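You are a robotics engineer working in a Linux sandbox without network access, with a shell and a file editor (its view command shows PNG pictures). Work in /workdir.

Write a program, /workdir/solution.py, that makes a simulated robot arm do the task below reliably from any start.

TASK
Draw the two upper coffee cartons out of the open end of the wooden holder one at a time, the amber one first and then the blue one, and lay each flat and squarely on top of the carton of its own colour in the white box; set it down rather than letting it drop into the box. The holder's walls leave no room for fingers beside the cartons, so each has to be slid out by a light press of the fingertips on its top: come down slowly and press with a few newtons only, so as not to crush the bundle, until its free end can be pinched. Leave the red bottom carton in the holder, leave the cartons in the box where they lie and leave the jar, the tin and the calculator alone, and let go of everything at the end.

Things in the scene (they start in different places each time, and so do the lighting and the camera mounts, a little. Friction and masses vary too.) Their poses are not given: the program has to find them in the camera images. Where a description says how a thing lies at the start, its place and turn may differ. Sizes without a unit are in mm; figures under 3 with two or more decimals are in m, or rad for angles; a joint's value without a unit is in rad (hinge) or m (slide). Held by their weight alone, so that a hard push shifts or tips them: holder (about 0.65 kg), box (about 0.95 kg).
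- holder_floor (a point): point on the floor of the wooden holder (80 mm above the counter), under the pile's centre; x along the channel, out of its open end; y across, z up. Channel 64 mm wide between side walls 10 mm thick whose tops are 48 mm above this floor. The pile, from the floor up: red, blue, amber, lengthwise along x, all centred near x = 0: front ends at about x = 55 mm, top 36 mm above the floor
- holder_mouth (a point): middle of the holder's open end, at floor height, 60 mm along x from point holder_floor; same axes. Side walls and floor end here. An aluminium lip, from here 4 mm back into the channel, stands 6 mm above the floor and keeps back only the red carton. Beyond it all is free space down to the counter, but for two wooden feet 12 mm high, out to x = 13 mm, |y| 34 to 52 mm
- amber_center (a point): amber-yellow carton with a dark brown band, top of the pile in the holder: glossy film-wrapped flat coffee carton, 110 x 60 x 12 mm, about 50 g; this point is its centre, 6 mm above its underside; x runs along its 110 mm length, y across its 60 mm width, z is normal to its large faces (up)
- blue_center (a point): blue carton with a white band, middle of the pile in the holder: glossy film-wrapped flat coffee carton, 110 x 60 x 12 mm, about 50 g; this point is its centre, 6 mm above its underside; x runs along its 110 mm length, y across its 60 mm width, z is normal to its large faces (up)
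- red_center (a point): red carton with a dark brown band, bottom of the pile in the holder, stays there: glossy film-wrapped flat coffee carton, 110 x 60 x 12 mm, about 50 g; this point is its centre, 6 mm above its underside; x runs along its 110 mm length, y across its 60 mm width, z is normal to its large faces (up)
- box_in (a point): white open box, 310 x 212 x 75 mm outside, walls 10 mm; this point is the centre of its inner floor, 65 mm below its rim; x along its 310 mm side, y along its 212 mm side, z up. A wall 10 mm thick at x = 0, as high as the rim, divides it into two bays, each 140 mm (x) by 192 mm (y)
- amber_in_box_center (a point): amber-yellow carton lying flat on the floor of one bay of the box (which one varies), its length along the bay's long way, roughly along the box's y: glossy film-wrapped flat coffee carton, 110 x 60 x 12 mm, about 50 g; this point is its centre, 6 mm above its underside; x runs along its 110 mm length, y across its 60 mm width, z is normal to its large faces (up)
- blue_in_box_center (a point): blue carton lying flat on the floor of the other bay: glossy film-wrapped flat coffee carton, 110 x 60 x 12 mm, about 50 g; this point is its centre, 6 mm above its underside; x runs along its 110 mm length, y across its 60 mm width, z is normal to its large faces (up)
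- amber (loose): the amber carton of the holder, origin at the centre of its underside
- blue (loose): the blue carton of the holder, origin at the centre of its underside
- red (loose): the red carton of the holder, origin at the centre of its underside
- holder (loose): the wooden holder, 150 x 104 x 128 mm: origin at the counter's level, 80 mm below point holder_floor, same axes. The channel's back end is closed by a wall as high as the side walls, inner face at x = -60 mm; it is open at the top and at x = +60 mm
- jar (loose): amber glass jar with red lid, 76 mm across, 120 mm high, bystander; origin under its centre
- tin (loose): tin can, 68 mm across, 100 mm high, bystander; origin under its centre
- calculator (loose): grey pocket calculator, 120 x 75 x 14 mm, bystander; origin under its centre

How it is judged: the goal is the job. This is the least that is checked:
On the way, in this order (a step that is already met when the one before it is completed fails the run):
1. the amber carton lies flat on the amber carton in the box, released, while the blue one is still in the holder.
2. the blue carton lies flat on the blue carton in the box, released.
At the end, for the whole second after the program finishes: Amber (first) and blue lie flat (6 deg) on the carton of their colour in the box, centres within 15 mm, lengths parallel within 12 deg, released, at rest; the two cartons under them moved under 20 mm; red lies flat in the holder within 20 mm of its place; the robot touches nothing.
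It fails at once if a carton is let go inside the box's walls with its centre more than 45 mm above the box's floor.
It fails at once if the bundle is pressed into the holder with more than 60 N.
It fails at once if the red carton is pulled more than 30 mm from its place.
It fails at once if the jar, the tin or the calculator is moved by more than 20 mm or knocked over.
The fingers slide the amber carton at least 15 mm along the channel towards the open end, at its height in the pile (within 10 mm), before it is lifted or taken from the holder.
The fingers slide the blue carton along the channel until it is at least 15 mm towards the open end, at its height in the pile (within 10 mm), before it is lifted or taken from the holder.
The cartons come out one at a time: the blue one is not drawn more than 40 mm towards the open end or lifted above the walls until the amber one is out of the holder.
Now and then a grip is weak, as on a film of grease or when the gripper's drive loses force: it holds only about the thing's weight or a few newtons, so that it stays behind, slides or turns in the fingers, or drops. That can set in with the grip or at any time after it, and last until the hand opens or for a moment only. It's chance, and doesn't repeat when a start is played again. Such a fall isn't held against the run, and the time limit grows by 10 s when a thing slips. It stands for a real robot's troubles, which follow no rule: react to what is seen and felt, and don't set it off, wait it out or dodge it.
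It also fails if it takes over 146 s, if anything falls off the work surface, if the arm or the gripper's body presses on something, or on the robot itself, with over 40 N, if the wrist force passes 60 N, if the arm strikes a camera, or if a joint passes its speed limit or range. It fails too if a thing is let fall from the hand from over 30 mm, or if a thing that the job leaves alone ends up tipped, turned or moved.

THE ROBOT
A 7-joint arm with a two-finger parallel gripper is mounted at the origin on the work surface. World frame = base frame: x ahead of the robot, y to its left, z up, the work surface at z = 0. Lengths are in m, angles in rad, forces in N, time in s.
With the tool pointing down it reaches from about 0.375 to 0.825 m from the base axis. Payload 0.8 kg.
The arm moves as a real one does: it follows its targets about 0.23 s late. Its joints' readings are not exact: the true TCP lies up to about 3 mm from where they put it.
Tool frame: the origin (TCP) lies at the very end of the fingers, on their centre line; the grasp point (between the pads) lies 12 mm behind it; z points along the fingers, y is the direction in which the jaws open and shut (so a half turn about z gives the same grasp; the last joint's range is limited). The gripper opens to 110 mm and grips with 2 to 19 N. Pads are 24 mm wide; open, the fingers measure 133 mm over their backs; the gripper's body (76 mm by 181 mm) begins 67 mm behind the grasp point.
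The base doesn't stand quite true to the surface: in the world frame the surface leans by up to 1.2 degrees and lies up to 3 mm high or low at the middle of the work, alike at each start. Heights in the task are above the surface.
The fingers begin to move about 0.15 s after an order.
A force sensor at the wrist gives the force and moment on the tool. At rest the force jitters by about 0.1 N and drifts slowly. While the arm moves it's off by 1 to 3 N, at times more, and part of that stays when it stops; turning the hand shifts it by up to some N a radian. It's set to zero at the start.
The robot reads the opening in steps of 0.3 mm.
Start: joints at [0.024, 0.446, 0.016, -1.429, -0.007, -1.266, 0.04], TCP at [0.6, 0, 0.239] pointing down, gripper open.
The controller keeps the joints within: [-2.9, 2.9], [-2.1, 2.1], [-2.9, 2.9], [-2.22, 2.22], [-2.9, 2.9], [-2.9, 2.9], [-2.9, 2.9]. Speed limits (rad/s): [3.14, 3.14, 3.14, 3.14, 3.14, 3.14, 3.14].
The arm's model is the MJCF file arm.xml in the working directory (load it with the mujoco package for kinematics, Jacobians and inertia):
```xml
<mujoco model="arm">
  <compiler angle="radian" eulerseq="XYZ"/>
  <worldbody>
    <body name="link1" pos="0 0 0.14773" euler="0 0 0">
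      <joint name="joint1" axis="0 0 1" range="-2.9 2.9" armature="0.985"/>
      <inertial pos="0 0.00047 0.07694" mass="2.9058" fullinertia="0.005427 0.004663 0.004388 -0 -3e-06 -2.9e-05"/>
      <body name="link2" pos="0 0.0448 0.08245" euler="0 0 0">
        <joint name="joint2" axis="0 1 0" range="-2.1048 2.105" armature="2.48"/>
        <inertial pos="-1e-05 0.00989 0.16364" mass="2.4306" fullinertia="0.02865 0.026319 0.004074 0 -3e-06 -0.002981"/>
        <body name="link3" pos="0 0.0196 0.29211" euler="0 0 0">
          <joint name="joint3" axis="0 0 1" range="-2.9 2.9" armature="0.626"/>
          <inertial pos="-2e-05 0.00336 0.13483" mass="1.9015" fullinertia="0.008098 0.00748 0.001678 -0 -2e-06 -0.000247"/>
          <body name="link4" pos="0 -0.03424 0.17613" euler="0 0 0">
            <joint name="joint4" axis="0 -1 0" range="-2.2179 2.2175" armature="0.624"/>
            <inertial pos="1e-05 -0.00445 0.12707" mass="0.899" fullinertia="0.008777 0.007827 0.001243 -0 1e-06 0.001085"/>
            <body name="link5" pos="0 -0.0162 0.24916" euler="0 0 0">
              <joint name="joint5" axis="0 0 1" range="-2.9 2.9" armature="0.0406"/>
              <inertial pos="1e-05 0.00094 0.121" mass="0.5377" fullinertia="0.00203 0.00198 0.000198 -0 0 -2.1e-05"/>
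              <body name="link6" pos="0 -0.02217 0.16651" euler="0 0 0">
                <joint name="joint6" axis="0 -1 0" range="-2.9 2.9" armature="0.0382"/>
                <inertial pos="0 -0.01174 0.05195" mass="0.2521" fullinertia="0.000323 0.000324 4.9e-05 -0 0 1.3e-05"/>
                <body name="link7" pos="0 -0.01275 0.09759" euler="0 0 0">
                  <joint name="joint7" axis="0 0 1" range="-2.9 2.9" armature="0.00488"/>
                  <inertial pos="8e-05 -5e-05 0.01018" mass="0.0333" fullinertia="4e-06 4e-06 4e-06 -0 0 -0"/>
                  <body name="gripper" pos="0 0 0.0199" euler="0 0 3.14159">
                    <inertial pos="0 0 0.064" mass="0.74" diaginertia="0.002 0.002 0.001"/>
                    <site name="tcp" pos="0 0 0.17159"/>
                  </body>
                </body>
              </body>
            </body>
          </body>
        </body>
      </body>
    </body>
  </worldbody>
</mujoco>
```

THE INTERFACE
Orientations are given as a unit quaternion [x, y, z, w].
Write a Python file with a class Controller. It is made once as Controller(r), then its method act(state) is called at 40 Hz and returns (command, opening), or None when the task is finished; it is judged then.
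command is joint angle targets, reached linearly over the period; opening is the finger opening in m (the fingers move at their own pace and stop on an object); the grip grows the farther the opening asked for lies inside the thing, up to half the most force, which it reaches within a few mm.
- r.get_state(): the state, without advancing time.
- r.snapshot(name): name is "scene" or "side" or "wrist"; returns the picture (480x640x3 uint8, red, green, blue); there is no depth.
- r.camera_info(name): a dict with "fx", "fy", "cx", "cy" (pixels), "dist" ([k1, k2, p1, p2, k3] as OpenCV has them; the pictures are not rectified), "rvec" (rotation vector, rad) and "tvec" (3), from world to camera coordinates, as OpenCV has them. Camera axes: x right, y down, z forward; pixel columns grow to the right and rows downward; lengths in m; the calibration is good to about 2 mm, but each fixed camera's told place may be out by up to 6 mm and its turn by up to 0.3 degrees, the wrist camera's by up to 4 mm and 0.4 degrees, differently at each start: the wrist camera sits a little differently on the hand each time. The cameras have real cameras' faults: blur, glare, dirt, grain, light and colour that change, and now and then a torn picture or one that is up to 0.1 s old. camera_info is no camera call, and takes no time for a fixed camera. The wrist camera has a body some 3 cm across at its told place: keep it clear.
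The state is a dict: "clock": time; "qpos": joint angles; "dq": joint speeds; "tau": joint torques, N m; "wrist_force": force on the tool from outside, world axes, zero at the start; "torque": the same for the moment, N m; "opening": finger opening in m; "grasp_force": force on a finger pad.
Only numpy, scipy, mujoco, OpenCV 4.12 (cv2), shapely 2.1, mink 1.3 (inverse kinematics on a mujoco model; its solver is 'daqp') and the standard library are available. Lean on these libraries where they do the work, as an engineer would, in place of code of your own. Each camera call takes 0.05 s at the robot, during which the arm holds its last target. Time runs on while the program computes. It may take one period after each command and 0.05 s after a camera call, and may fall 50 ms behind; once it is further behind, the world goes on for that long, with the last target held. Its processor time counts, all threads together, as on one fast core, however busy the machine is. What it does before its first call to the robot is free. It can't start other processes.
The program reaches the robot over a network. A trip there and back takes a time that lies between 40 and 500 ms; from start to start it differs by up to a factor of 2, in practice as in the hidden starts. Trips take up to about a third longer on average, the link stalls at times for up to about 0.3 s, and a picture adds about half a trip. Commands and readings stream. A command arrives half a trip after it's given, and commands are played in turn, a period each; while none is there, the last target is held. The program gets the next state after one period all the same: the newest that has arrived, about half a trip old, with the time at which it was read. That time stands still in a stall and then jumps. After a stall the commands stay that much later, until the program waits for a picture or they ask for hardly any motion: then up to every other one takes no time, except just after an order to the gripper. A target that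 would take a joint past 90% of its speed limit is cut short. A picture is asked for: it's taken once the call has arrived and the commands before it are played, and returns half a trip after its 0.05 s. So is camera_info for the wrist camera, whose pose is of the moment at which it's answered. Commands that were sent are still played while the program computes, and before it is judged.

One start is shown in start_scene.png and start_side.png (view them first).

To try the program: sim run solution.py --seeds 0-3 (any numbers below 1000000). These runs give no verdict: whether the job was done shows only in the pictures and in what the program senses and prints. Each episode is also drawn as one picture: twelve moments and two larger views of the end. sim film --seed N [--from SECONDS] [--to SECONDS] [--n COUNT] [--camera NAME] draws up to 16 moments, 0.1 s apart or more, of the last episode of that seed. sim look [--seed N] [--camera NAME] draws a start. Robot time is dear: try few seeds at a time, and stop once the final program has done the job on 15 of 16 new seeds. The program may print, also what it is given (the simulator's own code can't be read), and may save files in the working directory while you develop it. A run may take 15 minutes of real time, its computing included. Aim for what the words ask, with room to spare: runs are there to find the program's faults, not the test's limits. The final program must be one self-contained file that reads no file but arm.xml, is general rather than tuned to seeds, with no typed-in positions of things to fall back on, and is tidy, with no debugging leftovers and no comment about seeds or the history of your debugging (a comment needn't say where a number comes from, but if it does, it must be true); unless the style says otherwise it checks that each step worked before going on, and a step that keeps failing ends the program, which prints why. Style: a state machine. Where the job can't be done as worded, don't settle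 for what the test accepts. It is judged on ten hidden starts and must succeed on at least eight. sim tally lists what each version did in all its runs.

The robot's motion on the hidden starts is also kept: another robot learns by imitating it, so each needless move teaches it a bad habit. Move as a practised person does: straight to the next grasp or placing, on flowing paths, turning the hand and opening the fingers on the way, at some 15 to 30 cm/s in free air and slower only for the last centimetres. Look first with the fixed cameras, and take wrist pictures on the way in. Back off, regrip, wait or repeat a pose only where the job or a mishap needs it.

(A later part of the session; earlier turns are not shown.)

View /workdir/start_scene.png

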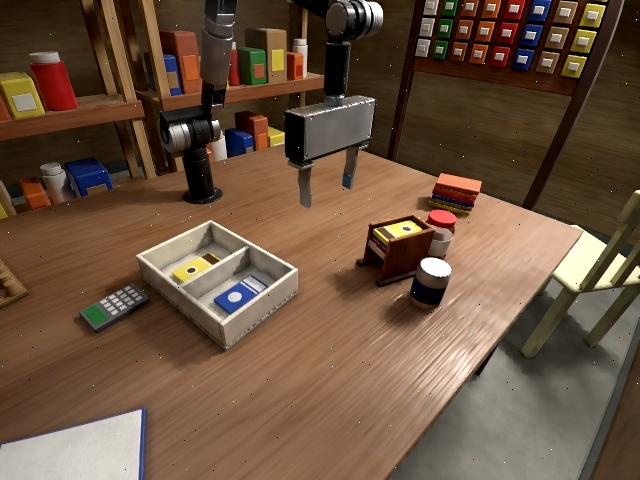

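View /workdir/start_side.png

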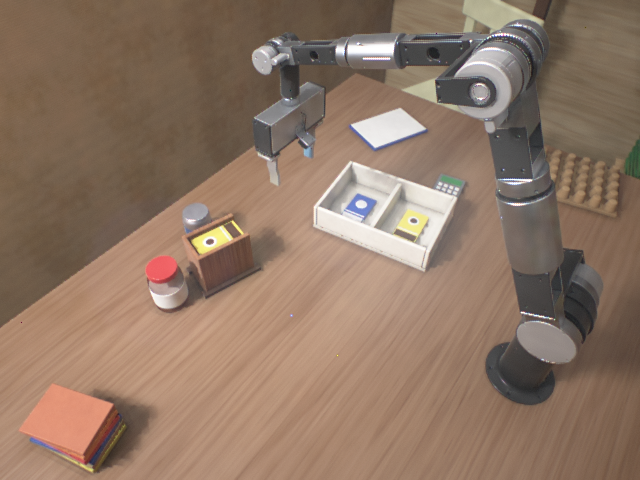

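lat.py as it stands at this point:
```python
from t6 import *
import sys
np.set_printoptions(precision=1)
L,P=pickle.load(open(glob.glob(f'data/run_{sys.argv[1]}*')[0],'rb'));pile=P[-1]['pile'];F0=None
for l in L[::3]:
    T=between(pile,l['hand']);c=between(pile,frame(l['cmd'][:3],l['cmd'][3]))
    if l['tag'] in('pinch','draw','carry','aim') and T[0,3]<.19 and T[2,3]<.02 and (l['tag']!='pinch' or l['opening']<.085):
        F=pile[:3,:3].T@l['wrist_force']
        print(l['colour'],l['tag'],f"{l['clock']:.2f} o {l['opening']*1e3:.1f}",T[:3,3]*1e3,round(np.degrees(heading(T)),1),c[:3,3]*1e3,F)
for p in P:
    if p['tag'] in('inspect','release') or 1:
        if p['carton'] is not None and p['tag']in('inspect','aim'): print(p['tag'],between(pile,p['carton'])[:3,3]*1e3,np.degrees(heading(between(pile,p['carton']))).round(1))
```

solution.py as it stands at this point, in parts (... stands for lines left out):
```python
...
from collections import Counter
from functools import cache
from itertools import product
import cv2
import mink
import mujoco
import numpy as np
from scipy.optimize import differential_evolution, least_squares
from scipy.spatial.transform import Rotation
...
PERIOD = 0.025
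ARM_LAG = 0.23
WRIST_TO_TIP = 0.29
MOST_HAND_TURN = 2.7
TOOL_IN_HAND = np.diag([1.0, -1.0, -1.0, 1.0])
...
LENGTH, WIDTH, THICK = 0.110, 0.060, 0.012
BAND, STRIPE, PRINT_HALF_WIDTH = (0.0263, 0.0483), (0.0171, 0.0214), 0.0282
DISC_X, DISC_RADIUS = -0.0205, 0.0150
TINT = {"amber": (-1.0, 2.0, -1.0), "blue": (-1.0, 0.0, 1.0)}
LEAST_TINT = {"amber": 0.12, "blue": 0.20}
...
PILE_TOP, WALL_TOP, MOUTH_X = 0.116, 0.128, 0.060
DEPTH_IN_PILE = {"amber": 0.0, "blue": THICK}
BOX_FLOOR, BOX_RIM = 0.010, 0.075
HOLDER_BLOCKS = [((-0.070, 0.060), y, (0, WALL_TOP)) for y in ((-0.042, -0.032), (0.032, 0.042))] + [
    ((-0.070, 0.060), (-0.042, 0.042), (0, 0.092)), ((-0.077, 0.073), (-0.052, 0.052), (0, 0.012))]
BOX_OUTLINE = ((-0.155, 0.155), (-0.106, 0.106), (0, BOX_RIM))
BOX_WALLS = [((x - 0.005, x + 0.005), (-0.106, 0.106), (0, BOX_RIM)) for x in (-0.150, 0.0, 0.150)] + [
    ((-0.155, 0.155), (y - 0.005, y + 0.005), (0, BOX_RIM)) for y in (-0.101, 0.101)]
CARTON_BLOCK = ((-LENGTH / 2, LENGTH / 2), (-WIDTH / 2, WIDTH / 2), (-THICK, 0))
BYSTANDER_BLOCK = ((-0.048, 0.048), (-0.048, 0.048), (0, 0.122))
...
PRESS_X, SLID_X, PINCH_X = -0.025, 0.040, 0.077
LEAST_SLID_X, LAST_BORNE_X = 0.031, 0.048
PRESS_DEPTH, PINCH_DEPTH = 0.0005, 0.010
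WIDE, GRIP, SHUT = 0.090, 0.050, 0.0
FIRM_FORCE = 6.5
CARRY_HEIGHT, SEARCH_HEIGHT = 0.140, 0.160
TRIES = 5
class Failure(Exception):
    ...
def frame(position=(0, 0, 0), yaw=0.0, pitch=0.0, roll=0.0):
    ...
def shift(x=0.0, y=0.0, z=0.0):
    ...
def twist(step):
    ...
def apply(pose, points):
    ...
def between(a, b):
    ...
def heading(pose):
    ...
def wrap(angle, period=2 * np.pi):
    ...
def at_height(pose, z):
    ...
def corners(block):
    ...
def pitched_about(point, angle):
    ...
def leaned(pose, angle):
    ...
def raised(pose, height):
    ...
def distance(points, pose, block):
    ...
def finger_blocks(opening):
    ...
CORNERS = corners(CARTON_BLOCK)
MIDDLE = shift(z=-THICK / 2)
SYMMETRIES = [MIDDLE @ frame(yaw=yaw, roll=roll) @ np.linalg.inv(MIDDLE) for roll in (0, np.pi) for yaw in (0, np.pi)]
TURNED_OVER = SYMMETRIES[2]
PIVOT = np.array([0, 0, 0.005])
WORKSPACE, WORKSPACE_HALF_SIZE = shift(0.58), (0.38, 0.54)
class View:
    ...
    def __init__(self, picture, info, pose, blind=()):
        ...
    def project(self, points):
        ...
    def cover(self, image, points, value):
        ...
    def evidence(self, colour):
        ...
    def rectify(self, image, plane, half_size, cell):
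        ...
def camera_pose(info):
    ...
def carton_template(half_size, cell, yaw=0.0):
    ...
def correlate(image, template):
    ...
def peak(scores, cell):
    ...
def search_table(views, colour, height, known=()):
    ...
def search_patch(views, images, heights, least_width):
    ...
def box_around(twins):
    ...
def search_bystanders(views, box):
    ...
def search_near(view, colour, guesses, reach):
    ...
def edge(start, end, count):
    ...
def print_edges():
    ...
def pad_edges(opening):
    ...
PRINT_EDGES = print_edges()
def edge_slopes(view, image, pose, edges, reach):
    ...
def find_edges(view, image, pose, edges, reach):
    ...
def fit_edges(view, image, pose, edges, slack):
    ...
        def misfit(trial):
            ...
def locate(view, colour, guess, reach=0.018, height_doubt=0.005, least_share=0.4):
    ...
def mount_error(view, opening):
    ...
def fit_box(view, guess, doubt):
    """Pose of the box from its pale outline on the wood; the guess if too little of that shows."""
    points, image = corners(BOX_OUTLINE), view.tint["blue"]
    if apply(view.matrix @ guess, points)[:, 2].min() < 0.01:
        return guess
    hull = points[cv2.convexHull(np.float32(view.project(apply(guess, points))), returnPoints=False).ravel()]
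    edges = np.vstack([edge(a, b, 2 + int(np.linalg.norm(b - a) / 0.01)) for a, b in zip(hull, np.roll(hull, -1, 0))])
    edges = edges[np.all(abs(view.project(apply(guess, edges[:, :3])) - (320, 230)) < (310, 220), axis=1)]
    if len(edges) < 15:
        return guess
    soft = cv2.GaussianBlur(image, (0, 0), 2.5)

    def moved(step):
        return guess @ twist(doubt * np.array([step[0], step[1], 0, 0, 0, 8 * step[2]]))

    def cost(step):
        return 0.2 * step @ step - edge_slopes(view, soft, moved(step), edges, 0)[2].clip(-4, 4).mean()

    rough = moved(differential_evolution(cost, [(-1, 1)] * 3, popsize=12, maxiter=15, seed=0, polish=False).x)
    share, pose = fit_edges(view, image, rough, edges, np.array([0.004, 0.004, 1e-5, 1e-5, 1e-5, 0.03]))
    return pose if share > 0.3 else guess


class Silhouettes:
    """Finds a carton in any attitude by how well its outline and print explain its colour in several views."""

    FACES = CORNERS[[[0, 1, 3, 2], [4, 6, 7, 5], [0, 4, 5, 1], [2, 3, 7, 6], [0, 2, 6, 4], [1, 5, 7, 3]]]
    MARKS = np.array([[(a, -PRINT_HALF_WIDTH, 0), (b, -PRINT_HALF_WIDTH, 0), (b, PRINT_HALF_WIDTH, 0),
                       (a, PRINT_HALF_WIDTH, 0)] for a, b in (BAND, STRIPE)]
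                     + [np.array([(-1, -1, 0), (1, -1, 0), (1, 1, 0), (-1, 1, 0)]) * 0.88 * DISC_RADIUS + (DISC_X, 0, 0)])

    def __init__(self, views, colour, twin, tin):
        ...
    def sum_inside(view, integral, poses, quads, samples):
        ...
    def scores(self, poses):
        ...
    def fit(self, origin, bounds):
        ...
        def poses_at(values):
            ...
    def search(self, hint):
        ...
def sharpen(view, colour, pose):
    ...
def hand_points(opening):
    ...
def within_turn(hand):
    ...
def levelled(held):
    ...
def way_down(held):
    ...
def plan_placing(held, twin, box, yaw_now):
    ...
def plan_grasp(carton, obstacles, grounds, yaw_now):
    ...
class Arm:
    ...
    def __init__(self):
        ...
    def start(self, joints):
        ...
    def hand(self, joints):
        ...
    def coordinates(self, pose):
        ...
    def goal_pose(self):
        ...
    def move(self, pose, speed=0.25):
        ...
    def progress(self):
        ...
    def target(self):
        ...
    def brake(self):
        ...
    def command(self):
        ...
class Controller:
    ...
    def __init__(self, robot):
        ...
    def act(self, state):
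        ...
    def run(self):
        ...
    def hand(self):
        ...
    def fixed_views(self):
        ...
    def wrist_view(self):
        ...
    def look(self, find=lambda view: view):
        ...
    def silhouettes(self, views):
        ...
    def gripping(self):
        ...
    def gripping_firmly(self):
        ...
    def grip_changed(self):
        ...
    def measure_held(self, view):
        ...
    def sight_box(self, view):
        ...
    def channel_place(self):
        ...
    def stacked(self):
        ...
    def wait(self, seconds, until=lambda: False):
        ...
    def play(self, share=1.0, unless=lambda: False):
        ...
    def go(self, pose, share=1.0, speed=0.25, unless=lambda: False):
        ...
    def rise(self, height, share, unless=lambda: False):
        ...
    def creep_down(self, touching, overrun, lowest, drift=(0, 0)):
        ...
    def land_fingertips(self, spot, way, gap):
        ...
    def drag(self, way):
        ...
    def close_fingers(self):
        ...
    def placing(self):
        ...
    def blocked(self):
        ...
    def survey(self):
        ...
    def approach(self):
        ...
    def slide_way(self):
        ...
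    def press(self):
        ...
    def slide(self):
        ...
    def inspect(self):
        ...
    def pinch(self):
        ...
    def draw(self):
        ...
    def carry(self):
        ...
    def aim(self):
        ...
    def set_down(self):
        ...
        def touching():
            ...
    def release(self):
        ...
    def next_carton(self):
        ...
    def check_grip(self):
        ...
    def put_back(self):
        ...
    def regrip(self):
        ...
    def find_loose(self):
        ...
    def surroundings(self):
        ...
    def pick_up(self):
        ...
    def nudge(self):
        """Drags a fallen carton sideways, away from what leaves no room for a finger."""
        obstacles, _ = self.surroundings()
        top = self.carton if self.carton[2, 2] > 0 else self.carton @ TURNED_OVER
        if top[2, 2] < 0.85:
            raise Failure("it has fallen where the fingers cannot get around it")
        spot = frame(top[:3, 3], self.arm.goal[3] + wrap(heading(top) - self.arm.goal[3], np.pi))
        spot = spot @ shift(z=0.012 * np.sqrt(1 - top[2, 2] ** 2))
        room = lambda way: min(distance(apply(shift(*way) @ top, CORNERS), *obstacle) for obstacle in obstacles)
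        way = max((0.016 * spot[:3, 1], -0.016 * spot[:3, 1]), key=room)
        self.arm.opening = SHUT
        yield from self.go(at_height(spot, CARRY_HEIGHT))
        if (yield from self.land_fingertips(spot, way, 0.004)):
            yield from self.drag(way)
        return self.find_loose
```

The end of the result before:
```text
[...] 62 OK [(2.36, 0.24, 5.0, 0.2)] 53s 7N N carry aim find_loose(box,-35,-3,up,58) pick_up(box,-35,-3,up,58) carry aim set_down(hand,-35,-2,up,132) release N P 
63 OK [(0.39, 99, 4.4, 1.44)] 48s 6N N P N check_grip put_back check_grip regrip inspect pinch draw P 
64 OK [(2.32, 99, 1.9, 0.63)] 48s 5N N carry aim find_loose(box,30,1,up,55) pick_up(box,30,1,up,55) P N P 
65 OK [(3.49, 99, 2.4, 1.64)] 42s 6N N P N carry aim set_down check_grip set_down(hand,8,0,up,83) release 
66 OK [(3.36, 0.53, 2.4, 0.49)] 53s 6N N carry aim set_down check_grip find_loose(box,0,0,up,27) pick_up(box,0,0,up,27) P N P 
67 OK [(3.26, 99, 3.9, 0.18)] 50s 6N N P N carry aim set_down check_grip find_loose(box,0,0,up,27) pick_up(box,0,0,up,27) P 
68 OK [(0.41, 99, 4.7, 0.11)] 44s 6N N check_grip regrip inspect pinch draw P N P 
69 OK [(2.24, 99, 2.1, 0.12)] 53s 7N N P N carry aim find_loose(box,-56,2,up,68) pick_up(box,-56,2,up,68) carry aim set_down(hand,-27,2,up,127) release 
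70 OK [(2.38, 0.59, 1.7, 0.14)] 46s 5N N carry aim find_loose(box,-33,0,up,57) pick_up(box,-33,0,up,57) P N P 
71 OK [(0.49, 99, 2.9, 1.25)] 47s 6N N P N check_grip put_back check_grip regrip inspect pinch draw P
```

```bash
cd /workdir && awk 'length>120{print FILENAME":"NR": "length": "$0}' solution.py; python -m pyflakes solution.py 2>&1 | head; python - <<'E'
import re,ast
s=open('solution.py').read();t=ast.parse(s)
names=set()
for n in ast.walk(t):
    if isinstance(n,(ast.FunctionDef,ast.ClassDef)):names.add(n.name)
    if isinstance(n,ast.Name) and isinstance(n.ctx,ast.Store):names.add(n.id)
    if isinstance(n,ast.Attribute) and isinstance(n.ctx,ast.Store):names.add(n.attr)
    if isinstance(n,ast.arg):names.add(n.arg)
print([n for n in names if len(re.findall(r'\b'+n+r'\b',s))<2])
E
grep -n "seed\|print(" solution.py
```

```text
solution.py:261: 125:     return [at_height(search_patch(views, images, [height], 0.035), 0) for images, height in ((reds, 0.115), (blues, 0.040))]
solution.py:393: 122:                      + [np.array([(-1, -1, 0), (1, -1, 0), (1, 1, 0), (-1, 1, 0)]) * 0.88 * DISC_RADIUS + (DISC_X, 0, 0)])
solution.py:448: 121:         place = search_patch(self.views, [image.clip(0) for image in self.unexplained], (0.015, 0.05, 0.08, 0.11), 0.015)
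solution.py:848: 122:         found = yield from self.look(lambda view: locate(view, self.colour, self.carton, 0.025, 0.005 if first else 1e-4))
solution.py:1040: 124:         grounds = [(shift(z=counter), ((-2, 2), (-2, 2), (-1, 0))), (self.box, BOX_OUTLINE[:2] + ((0, BOX_FLOOR - 0.002),))]
['Controller', 'act']
382:    rough = moved(differential_evolution(cost, [(-1, 1)] * 3, popsize=12, maxiter=15, seed=0, polish=False).x)
442:                                      tol=0.002, seed=0, polish=False, vectorized=True, updating="deferred")
663:            print("Both cartons are stacked in the box.")
665:            print(f"Stopped at the {self.colour} carton: {reason}.")
```

```bash
cd /workdir && python - <<'E'
s=open('solution.py').read()
def r(a,b):
    global s
    assert s.count(a)==1,a
    s=s.replace(a,b)
r('''    return [at_height(search_patch(views, images, [height], 0.035), 0) for images, height in ((reds, 0.115), (blues, 0.040))]
''','''    return [at_height(search_patch(views, images, [height], 0.035), 0)
            for images, height in ((reds, 0.115), (blues, 0.040))]
''')
r('''    MARKS = np.array([[(a, -PRINT_HALF_WIDTH, 0), (b, -PRINT_HALF_WIDTH, 0), (b, PRINT_HALF_WIDTH, 0),
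                       (a, PRINT_HALF_WIDTH, 0)] for a, b in (BAND, STRIPE)]
                     + [np.array([(-1, -1, 0), (1, -1, 0), (1, 1, 0), (-1, 1, 0)]) * 0.88 * DISC_RADIUS + (DISC_X, 0, 0)])
''','''    DISC_HALF_SIDE = 0.88 * DISC_RADIUS  # of the square with the disc's area
    MARKS = np.array([[(a, -w, 0), (b, -w, 0), (b, w, 0), (a, w, 0)] for a, b, w in (
        (*BAND, PRINT_HALF_WIDTH), (*STRIPE, PRINT_HALF_WIDTH),
        (DISC_X - DISC_HALF_SIDE, DISC_X + DISC_HALF_SIDE, DISC_HALF_SIDE))])
''')
r('''        place = search_patch(self.views, [image.clip(0) for image in self.unexplained], (0.015, 0.05, 0.08, 0.11), 0.015)
''','''        images = [image.clip(0) for image in self.unexplained]
        place = search_patch(self.views, images, (0.015, 0.05, 0.08, 0.11), 0.015)
''')
r('''        found = yield from self.look(lambda view: locate(view, self.colour, self.carton, 0.025, 0.005 if first else 1e-4))
''','''        height_doubt = 0.005 if first else 1e-4
        found = yield from self.look(lambda view: locate(view, self.colour, self.carton, 0.025, height_doubt))
''')
r('''        grounds = [(shift(z=counter), ((-2, 2), (-2, 2), (-1, 0))), (self.box, BOX_OUTLINE[:2] + ((0, BOX_FLOOR - 0.002),))]
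''','''        grounds = [(shift(z=counter), ((-2, 2), (-2, 2), (-1, 0))),
                   (self.box, BOX_OUTLINE[:2] + ((0, BOX_FLOOR - 0.002),))]
''')
r('''        room = lambda way: min(distance(apply(shift(*way) @ top, CORNERS), *obstacle) for obstacle in obstacles)
        way =''','''
        def room(way):
            return min(distance(apply(shift(*way) @ top, CORNERS), *obstacle) for obstacle in obstacles)

        way =''')
open('solution.py','w').write(s)
E
python -c "
import solution as a, sol_v8 as b, numpy as np
print(abs(a.Silhouettes.MARKS-b.Silhouettes.MARKS).max())"; awk 'length>120' solution.py
python mkdev.py && sim run dev.py --seeds 108,103,106,121 | tee out.txt | cut -c1-420; python endv.py out.txt
```

View /workdir/m.png

```text
0.0
seed 108: ran (44.18 s, 1.19 s of it while the program computed)
  peaks (forces smoothed over 0.04 s; joint_speed as a share of its limit): {'wrist_N': 8.74, 'joint_speed': 0.71}
  printed:
    id 21030479_41
    amber stack [-2.2, -0.6, 15.2, 179.4, 0.0, -0.0]
    blue stack [-1.4, -1.2, 12.7, 179.3, 0.0, -0.0]
    Both cartons are stacked in the box.
    survey@0.0 approach@3.0 press@5.7 slide@7.7 inspect@8.9 (x41.5 y1.4) pinch@10.8 draw@12.5 carry@13.3 aim@15.1 (swing 0 aside -0 open 72 clear 9.0 yaw -60) set_down@16.2 release@19.2 approach@21.2 press@25.0 slide@27.1 inspect@28.3 (x41.6 y-0.6) pinch@30.2 draw@32.1 carry@32.8 aim@34.2 (swing 0 aside 0 open 72 clear 19.2 yaw -78) set_down@35.3 release@39.0
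seed 103: ran (42.03 s, 1.32 s of it while the program computed)
  peaks (forces smoothed over 0.04 s; joint_speed as a share of its limit): {'wrist_N': 8.47, 'joint_speed': 0.64}
  printed:
    id 21030483_57
    amber stack [-1.5, -0.7, 14.1, 179.9, 0.0, 0.0]
    blue stack [-1.6, -0.7, 13.5, 179.9, 0.0, -0.0]
    Both cartons are stacked in the box.
    survey@0.0 approach@2.4 press@4.9 slide@8.1 inspect@9.3 (x38.1 y-0.2) pinch@11.0 draw@12.4 carry@13.2 aim@15.2 (swing 1 aside 0 open 72 clear 15.6 yaw -84) set_down@16.0 release@19.2 approach@21.0 press@24.6 slide@26.4 inspect@27.6 (x40.5 y-1.5) pinch@29.3 draw@30.9 carry@31.6 aim@33.9 (swing 0 aside 0 open 72 clear 16.9 yaw -90) set_down@34.8 release@37.8
seed 106: ran (44.08 s, 1.9 s of it while the program computed)
  peaks (forces smoothed over 0.04 s; joint_speed as a share of its limit): {'wrist_N': 11.21, 'joint_speed': 0.76}
  printed:
    id 21030478_33
    amber stack [-1.1, -1.9, 15.2, -179.9, 0.0, 0.0]
    blue stack [-1.3, -1.4, 14.0, 179.9, 0.0, -0.0]
    Both cartons are stacked in the box.
    survey@0.0 approach@3.4 press@6.3 slide@10.0 inspect@11.2 (x39.6 y-1.1) pinch@13.0 draw@14.5 carry@15.3 aim@17.0 (swing -0 aside 0 open 72 clear 15.8 yaw -89) set_down@18.0 release@21.2 approach@23.1 press@26.7 slide@28.5 inspect@29.7 (x40.0 y-1.5) pinch@31.6 draw@33.2 carry@34.0 aim@35.6 (swing -0 aside 0 open 72 clear 20.3 yaw -86) set_down@36.5 release@39.4
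seed 121: ran (38.97 s, 2.17 s of it while the program computed)
  peaks (forces smoothed over 0.04 s; joint_speed as a share of its limit): {'wrist_N': 9.17, 'joint_speed': 0.69}
  printed:
    id 21030516_25
    amber stack [-0.3, -1.1, 14.8, -180.0, 0.0, 0.0]
    blue stack [-0.5, 1.0, 12.7, 0.1, 0.0, 0.0]
    Both cartons are stacked in the box.
    survey@0.0 approach@3.2 press@5.5 slide@7.8 inspect@9.0 (x42.4 y1.0) pinch@10.7 draw@12.2 carry@12.9 aim@14.2 (swing 0 aside 0 open 72 clear 19.6 yaw -102) set_down@15.1 release@17.5 approach@19.2 press@22.1 slide@24.6 inspect@25.8 (x41.2 y-1.6) pinch@27.5 draw@29.1 carry@29.9 aim@31.0 (swing -0 aside -0 open 72 clear 14.1 yaw -116) set_down@31.9 release@34.8
seed 103 drawn, picture: /workdir/pics/film_40_103.png
seed 106 drawn, picture: /workdir/pics/film_40_106.png
seed 108 drawn, picture: /workdir/pics/film_40_108.png
seed 121 drawn, picture: /workdir/pics/film_40_121.png
4 run
108 holder 0.9mm(0.93) box 0.1mm(1.00) jar 0.1mm(1.00) tin 0.1mm(1.00) press max 5.7
103 holder 3.2mm(1.00) box 0.0mm(1.00) jar 0.7mm(0.98) tin 0.1mm(1.00) press max 5.5
106 holder 3.2mm(0.99) box 0.1mm(0.99) jar 0.2mm(1.00) tin 1.7mm(0.98) press max 5.4
121 holder 2.3mm(0.98) box 0.2mm(1.00) jar 0.3mm(0.99) tin 0.3mm(0.99) press max 5.5
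```

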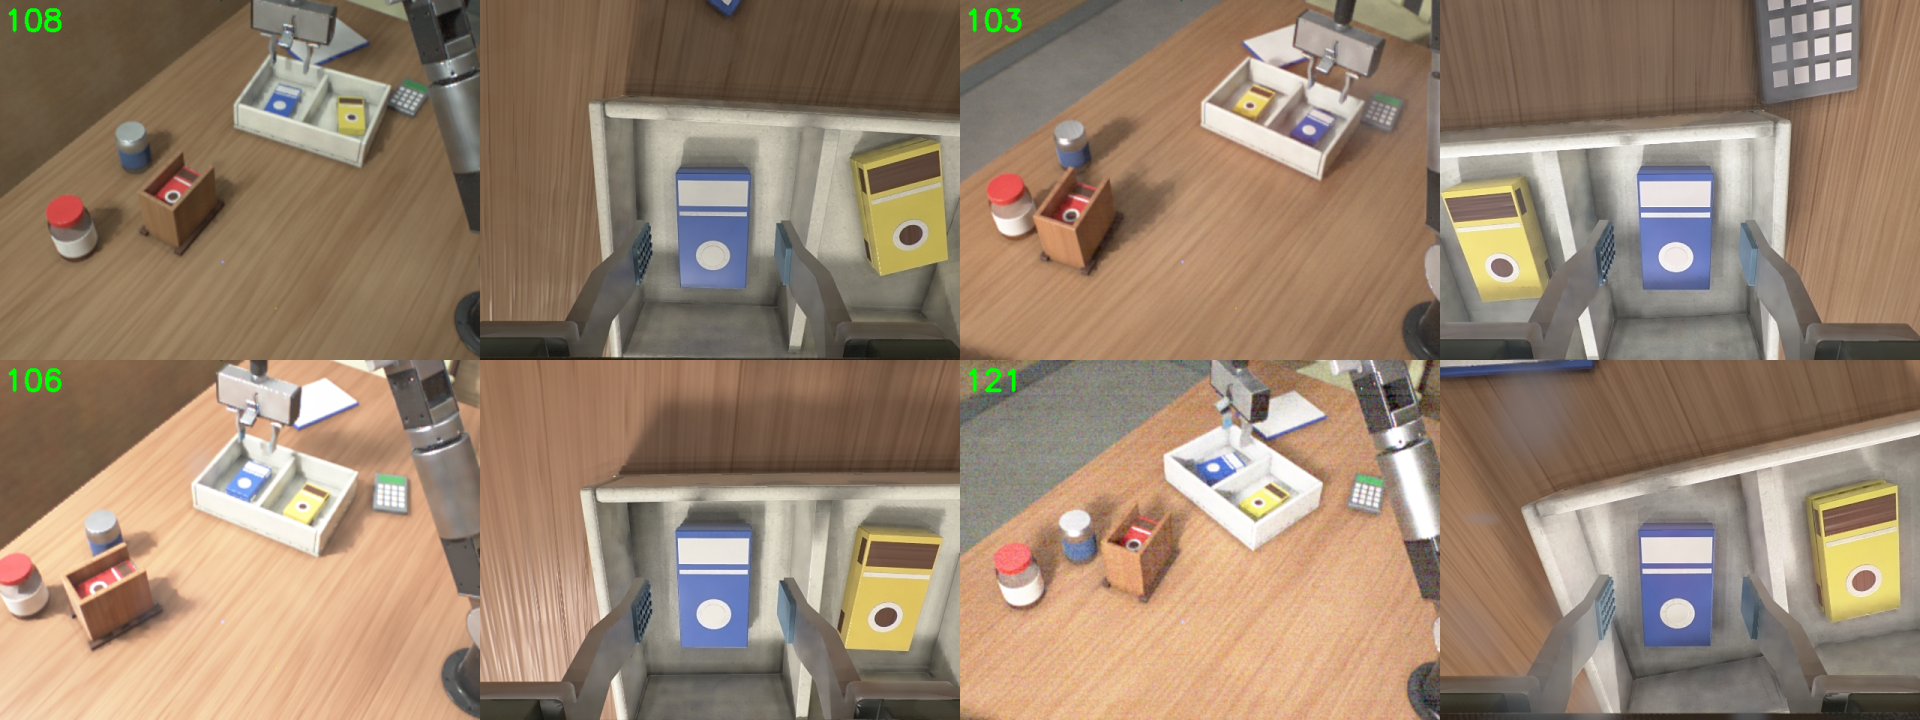

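```bash
cd /workdir && python lat.py 21030483_57 | cut -c1-100; python lat.py 21030478_33 | cut -c1-100; sim tally | tail -2
```

```text
amber pinch 12.28 o 79.2 [76.8  0.6 -9.3] 0.8 [77.   0.3 -9.9] [ 1.  -1.8 -0.3]
amber pinch 12.36 o 68.9 [76.8  0.5 -9.5] 0.8 [77.   0.3 -9.9] [ 0.9 -1.6 -0. ]
amber draw 12.43 o 59.9 [76.7  0.5 -9.6] 0.8 [77.   0.3 -9.9] [ 0.8 -1.8  0.6]
amber draw 12.51 o 59.9 [76.8  0.5 -9.6] 0.8 [77.   0.3 -9.4] [ 0.8 -1.8  0.5]
amber draw 12.58 o 59.9 [76.8  0.5 -9.6] 0.8 [77.   0.3 -8.1] [ 0.8 -1.8  0.6]
amber draw 12.66 o 59.9 [76.7  0.5 -9.6] 0.8 [77.1  0.3 -6.7] [ 0.8 -2.   0.5]
amber draw 12.73 o 59.9 [76.7  0.5 -9.6] 0.8 [78.7  0.4 -5.9] [ 0.8 -2.1  0.6]
amber draw 12.81 o 59.9 [76.7  0.5 -9.6] 0.8 [83.   0.4 -5.5] [ 0.9 -2.1  0.7]
amber draw 12.88 o 59.9 [76.8  0.5 -9.6] 0.8 [90.5  0.5 -5. ] [ 0.8 -2.1  0.5]
amber draw 12.96 o 59.9 [76.8  0.5 -9.6] 0.8 [100.8   0.7  -4.3] [ 0.8 -1.9  1.6]
amber draw 13.03 o 59.9 [76.7  0.5 -9.6] 0.8 [113.2   0.9  -3.5] [ 0.9 -1.8  2.3]
amber draw 13.11 o 59.9 [76.8  0.5 -9.7] 0.8 [126.4   1.   -2.6] [ 1.  -1.7  3.5]
amber draw 13.18 o 59.9 [76.9  0.5 -9.6] 0.9 [139.1   1.2  -1.7] [-0.4 -1.3  1.9]
amber carry 13.26 o 59.9 [78.8 -0.2 -9.5] 0.9 [150.    1.4  -0.1] [ 0.6 -1.7 -0.2]
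amber carry 13.33 o 59.9 [83.1 -0.4 -9.1] 0.9 [158.3   1.5   4.9] [ 0.1 -0.2 -0.7]
amber carry 13.41 o 59.9 [89.9 -0.8 -8.5] 0.9 [163.6   1.4  12.6] [-0.   0.1 -0.8]
amber carry 13.48 o 59.9 [99.3 -1.7 -8.1] 0.9 [167.1   0.6  20.1] [ 0.1 -0.3 -0.9]
amber carry 13.55 o 59.9 [109.2  -2.   -7. ] 0.9 [170.7  -1.7  24.6] [ 0.5 -1.8 -0.8]
amber carry 13.63 o 59.9 [122.8  -1.4  -4.3] 0.9 [176.4  -5.7  25.5] [ 0.6 -1.8 -0.8]
amber carry 13.71 o 59.9 [134.9  -0.3  -1.3] 0.8 [185.1 -11.6  25.5] [ 1.7 -1.2 -0.6]
amber carry 13.78 o 59.9 [145.5   0.4   2.1] 0.8 [196.7 -19.6  25.5] [ 1.2 -1.5 -1.3]
amber carry 13.86 o 59.9 [153.9   0.6   5.7] 0.7 [211.2 -29.6  25.5] [ 1.3 -1.8 -1.6]
amber carry 13.93 o 59.9 [160.1   0.3   9.8] 0.7 [228.4 -41.4  25.5] [ 0.4 -2.  -1.8]
amber carry 14.01 o 59.9 [165.   -0.5  15.1] 0.7 [247.9 -54.8  25.5] [ 0.3 -2.2 -1.3]
blue pinch 30.70 o 79.2 [ 76.7  -0.8 -21.4] 0.7 [ 77.  -1. -22.] [ 0.8 -1.7 -0.1]
blue pinch 30.77 o 69.9 [ 76.7  -0.8 -21.5] 0.7 [ 77.  -1. -22.] [ 0.8 -1.5 -0.2]
blue draw 30.85 o 59.9 [ 76.7  -0.9 -21.7] 0.7 [ 77.  -1. -22.] [ 0.7 -1.5  0.2]
blue draw 30.93 o 59.9 [ 76.7  -0.9 -21.7] 0.7 [ 77.   -1.  -21.5] [ 0.7 -1.4  0. ]
blue draw 31.00 o 59.9 [ 76.7  -0.9 -21.7] 0.7 [ 77.   -1.  -20.2] [ 0.7 -1.4  0.1]
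blue draw 31.07 o 59.9 [ 76.7  -0.9 -21.7] 0.7 [ 77.1  -1.  -18.8] [ 0.7 -1.7  0.3]
blue draw 31.15 o 59.9 [ 76.7  -0.9 -21.7] 0.7 [ 78.7  -1.  -18. ] [ 0.6 -1.6  0.2]
blue draw 31.23 o 59.9 [ 76.7  -0.9 -21.7] 0.7 [ 83.1  -1.  -17.6] [ 0.7 -1.7  0.2]
blue draw 31.30 o 59.9 [ 76.7  -0.9 -21.7] 0.7 [ 90.7  -0.9 -17.1] [ 0.8 -1.6  0.4]
blue draw 31.38 o 59.9 [ 76.8  -0.8 -21.7] 0.7 [101.1  -0.7 -16.3] [ 0.7 -1.3  1. ]
blue draw 31.45 o 59.9 [ 76.8  -0.8 -21.8] 0.7 [113.5  -0.6 -15.5] [ 0.8 -1.5  1.9]
blue draw 31.52 o 59.9 [ 76.8  -0.8 -21.8] 0.7 [126.5  -0.4 -14.6] [ 0.8 -1.3  3. ]
blue draw 31.60 o 59.9 [ 77.   -1.  -21.7] 0.8 [138.9  -0.3 -13.7] [-0.2 -1.1  1.3]
blue carry 31.68 o 59.9 [ 78.9  -1.6 -21.6] 0.8 [149.4  -0.2 -12. ] [ 0.3 -1.2 -0.2]
blue carry 31.75 o 59.9 [ 83.3  -1.9 -21.1] 0.8 [157.2  -0.1  -6.3] [ 0.5 -0.8 -0.2]
blue carry 31.82 o 59.9 [ 90.4  -2.4 -20.5] 0.8 [161.7  -0.1   3.1] [ 0.9 -1.6 -0.8]
blue carry 31.90 o 59.9 [ 99.7  -3.  -20. ] 0.7 [163.9  -0.7  13.6] [-0.1 -0.9 -0.7]
blue carry 31.98 o 59.9 [110.8  -3.4 -18.7] 0.7 [165.5  -2.6  21.6] [ 0.  -0.8 -0.9]
blue carry 32.05 o 59.9 [123.   -2.8 -16.4] 0.8 [168.3  -6.5  25.2] [ 0.8 -1.6 -0.9]
blue carry 32.12 o 59.9 [134.8  -1.9 -13.6] 0.7 [172.8 -12.6  25.5] [ 1.  -1.7 -0.9]
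blue carry 32.20 o 59.9 [144.9  -1.3 -10.4] 0.6 [179.2 -21.2  25.5] [ 0.9 -1.9 -1.2]
blue carry 32.27 o 59.9 [152.8  -1.3  -6.3] 0.6 [187.5 -32.4  25.5] [ 0.8 -2.2 -1.5]
blue carry 32.35 o 59.9 [158.2  -1.4   0.7] 0.6 [197.7 -46.1  25.5] [ 1.2 -1.5 -1.3]
blue carry 32.42 o 59.9 [161.8  -1.6   9.4] 0.6 [209.6 -62.3  25.5] [ 1.1 -1.1 -0.5]
blue carry 32.50 o 59.9 [164.8  -2.9  16.9] 0.5 [223.2 -80.6  25.5] [ 0.2 -2.1 -1. ]
inspect [24.6 -0.   0.1] -0.0
aim [38.1 -0.2  0.1] 0.8
inspect [ 25.1  -2.9 -12. ] 0.1
aim [ 40.5  -1.5 -12. ] 0.7
amber pinch 14.40 o 79.2 [77.3 -0.6 -9.3] 0.1 [77.  -1.  -9.8] [2.2 3.  0.3]
amber pinch 14.47 o 68.9 [77.3 -0.6 -9.5] 0.1 [77.  -1.  -9.8] [2.  2.9 0.3]
amber draw 14.54 o 59.9 [77.3 -0.6 -9.6] 0.1 [77.  -1.  -9.8] [2.2 2.7 0.5]
amber draw 14.62 o 59.9 [77.3 -0.6 -9.6] 0.1 [77.  -1.  -9.4] [2.  3.  0.7]
amber draw 14.70 o 59.9 [77.3 -0.6 -9.6] 0.1 [77.  -1.  -8.1] [2.1 3.  0.6]
amber draw 14.78 o 59.9 [77.3 -0.6 -9.6] 0.1 [77.1 -1.  -6.7] [2.1 2.8 0.9]
amber draw 14.84 o 59.9 [77.3 -0.6 -9.6] 0.1 [78.7 -1.  -5.8] [2.2 2.9 0.8]
amber draw 14.92 o 59.9 [77.3 -0.6 -9.6] 0.1 [83.1 -0.9 -5.5] [2.2 2.6 0.9]
amber draw 15.00 o 59.9 [77.2 -0.6 -9.6] 0.1 [90.6 -0.9 -4.9] [2.4 2.9 0.6]
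amber draw 15.07 o 59.9 [77.1 -0.6 -9.6] 0.1 [101.   -0.9  -4.2] [2.6 3.4 1.8]
amber draw 15.14 o 59.9 [77.1 -0.6 -9.6] 0.1 [113.4  -0.9  -3.4] [2.5 3.5 1.2]
amber draw 15.22 o 59.9 [77.  -0.6 -9.6] 0.1 [126.5  -0.8  -2.5] [2.4 3.7 1.8]
amber draw 15.30 o 59.9 [77.1 -0.6 -9.7] 0.1 [139.   -0.8  -1.6] [2.3 3.7 3.8]
amber carry 15.37 o 59.9 [77.1 -0.7 -9.6] 0.1 [149.7  -0.8   0. ] [1.1 5.7 0.4]
amber carry 15.45 o 59.9 [78.6 -2.2 -9.3] 0.3 [157.6  -0.7   5. ] [ 1.1  4.2 -0.9]
amber carry 15.52 o 59.9 [82.  -2.9 -8.5] 0.4 [162.7  -0.7  12.7] [ 1.3  4.6 -0.9]
amber carry 15.60 o 59.9 [89.5 -2.7 -7. ] 0.4 [166.6  -0.8  20.3] [ 0.9  4.4 -0.1]
amber carry 15.68 o 59.9 [99.2 -2.5 -5.6] 0.4 [171.8  -1.   24.9] [ 1.4  4.1 -0.3]
amber carry 15.74 o 59.9 [109.5  -2.3  -4.6] 0.4 [180.6  -1.3  25.8] [1.9 2.9 0.3]
amber carry 15.82 o 59.9 [123.1  -1.7  -3.2] 0.3 [193.3  -1.7  25.8] [ 1.7  3.  -0.5]
amber carry 15.88 o 59.9 [132.4  -1.3  -2.1] 0.2 [210.   -2.3  25.8] [ 1.5  2.8 -0.7]
amber carry 15.97 o 59.9 [145.5  -1.1   1.1] 0.2 [230.4  -3.   25.8] [ 2.1  3.2 -1. ]
amber carry 16.05 o 59.9 [153.5  -0.4   5.8] 0.1 [253.7  -3.8  25.8] [ 1.9  3.4 -0.5]
amber carry 16.12 o 59.9 [159.2  -0.1  11.3] 0.2 [279.3  -4.7  25.8] [ 2.3  4.  -0.6]
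amber carry 16.19 o 59.9 [164.7   0.2  17.4] 0.4 [306.1  -5.6  25.8] [ 2.   3.7 -0.4]
blue pinch 33.09 o 75.8 [ 77.3  -0.8 -21.5] 0.4 [ 77.   -1.2 -22. ] [2.1 3.3 0.4]
blue pinch 33.17 o 65.4 [ 77.3  -0.8 -21.6] 0.4 [ 77.   -1.2 -22. ] [2.1 3.4 0.3]
blue draw 33.23 o 59.9 [ 77.3  -0.9 -21.7] 0.4 [ 77.   -1.2 -21.9] [2.2 3.1 0.8]
blue draw 33.30 o 59.9 [ 77.2  -0.9 -21.7] 0.4 [ 77.   -1.2 -21.1] [2.2 3.6 0.9]
blue draw 33.39 o 59.9 [ 77.   -1.  -21.7] 0.4 [ 77.   -1.2 -19.7] [2.2 3.3 0.5]
blue draw 33.47 o 59.9 [ 76.8  -1.1 -21.7] 0.5 [ 77.4  -1.2 -18.5] [2.4 3.1 0.9]
blue draw 33.53 o 59.9 [ 76.7  -1.2 -21.7] 0.5 [ 79.8  -1.2 -17.8] [2.  3.4 0.7]
blue draw 33.62 o 59.9 [ 76.6  -1.3 -21.7] 0.5 [ 85.2  -1.1 -17.4] [2.1 3.3 0.6]
blue draw 33.68 o 59.9 [ 76.6  -1.3 -21.7] 0.5 [ 93.8  -1.1 -16.8] [2.4 2.9 2.3]
blue draw 33.76 o 59.9 [ 76.6  -1.3 -21.8] 0.5 [105.   -1.  -16.1] [2.4 3.1 2. ]
blue draw 33.84 o 59.9 [ 76.6  -1.3 -21.8] 0.5 [117.8  -0.9 -15.2] [2.3 3.  2.1]
blue draw 33.91 o 59.9 [ 76.6  -1.3 -21.8] 0.5 [130.8  -0.8 -14.3] [2.2 3.  3.6]
blue carry 33.99 o 59.9 [ 76.6  -1.3 -21.8] 0.5 [142.7  -0.7 -13.4] [1.8 3.6 3. ]
blue carry 34.07 o 59.9 [ 77.3  -2.2 -21.7] 0.6 [152.5  -0.6 -10.6] [1.6 3.2 0.8]
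blue carry 34.13 o 59.9 [ 79.   -3.  -21.4] 0.6 [159.3  -0.5  -3.5] [ 0.4  4.2 -0.3]
blue carry 34.21 o 59.9 [ 83.7  -3.1 -20.2] 0.7 [163.2  -0.3   6.8] [0.5 3.9 0.2]
blue carry 34.29 o 59.9 [ 92.5  -2.8 -18.6] 0.8 [166.4   0.8  16.8] [ 0.   3.6 -0.1]
blue carry 34.37 o 59.9 [102.9  -2.6 -17.4] 0.7 [171.5   3.6  23.6] [ 1.9  2.6 -0.2]
blue carry 34.44 o 59.9 [114.8  -2.1 -16.2] 0.7 [180.1   8.3  25.8] [ 1.4  2.7 -0.1]
blue carry 34.52 o 59.9 [127.   -1.5 -14.9] 0.6 [192.6  15.2  25.8] [ 1.6  3.2 -1.1]
blue carry 34.58 o 59.9 [137.3  -1.1 -13.2] 0.5 [208.6  23.9  25.8] [ 1.6  3.1 -1. ]
blue carry 34.66 o 59.9 [147.2  -0.8  -9.7] 0.5 [227.8  34.4  25.8] [ 1.7  3.2 -0.9]
blue carry 34.73 o 59.9 [154.6  -0.3  -3.5] 0.5 [249.2  46.1  25.8] [ 2.1  3.1 -0.9]
blue carry 34.82 o 59.9 [160.8   0.4   5.5] 0.6 [271.9  58.5  25.8] [ 1.6  2.8 -0. ]
blue carry 34.88 o 59.9 [165.9   0.6  11.7] 0.9 [294.9  71.1  25.8] [ 1.3  3.  -0.1]
blue carry 34.97 o 59.9 [173.5   2.3  17.1] 1.6 [317.1  83.2  25.8] [ 1.2  3.1 -0.1]
blue carry 35.03 o 59.9 [181.2   6.   20. ] 2.4 [337.6  94.4  25.8] [0.9 3.1 0.4]
inspect [24.6 -0.   0.1] 0.0
aim [39.6 -1.1  0.2] 0.1
inspect [ 24.   -3.1 -12. ] 0.5
aim [ 40.   -1.5 -12. ] 0.5
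version 9, dev.py: 4 runs, on seeds 103,106,108,121; peak wrist force 11 N, highest fall 0 mm, largest shift of a thing to be left alone 1 mm
The program as it stands hasn't run.
```

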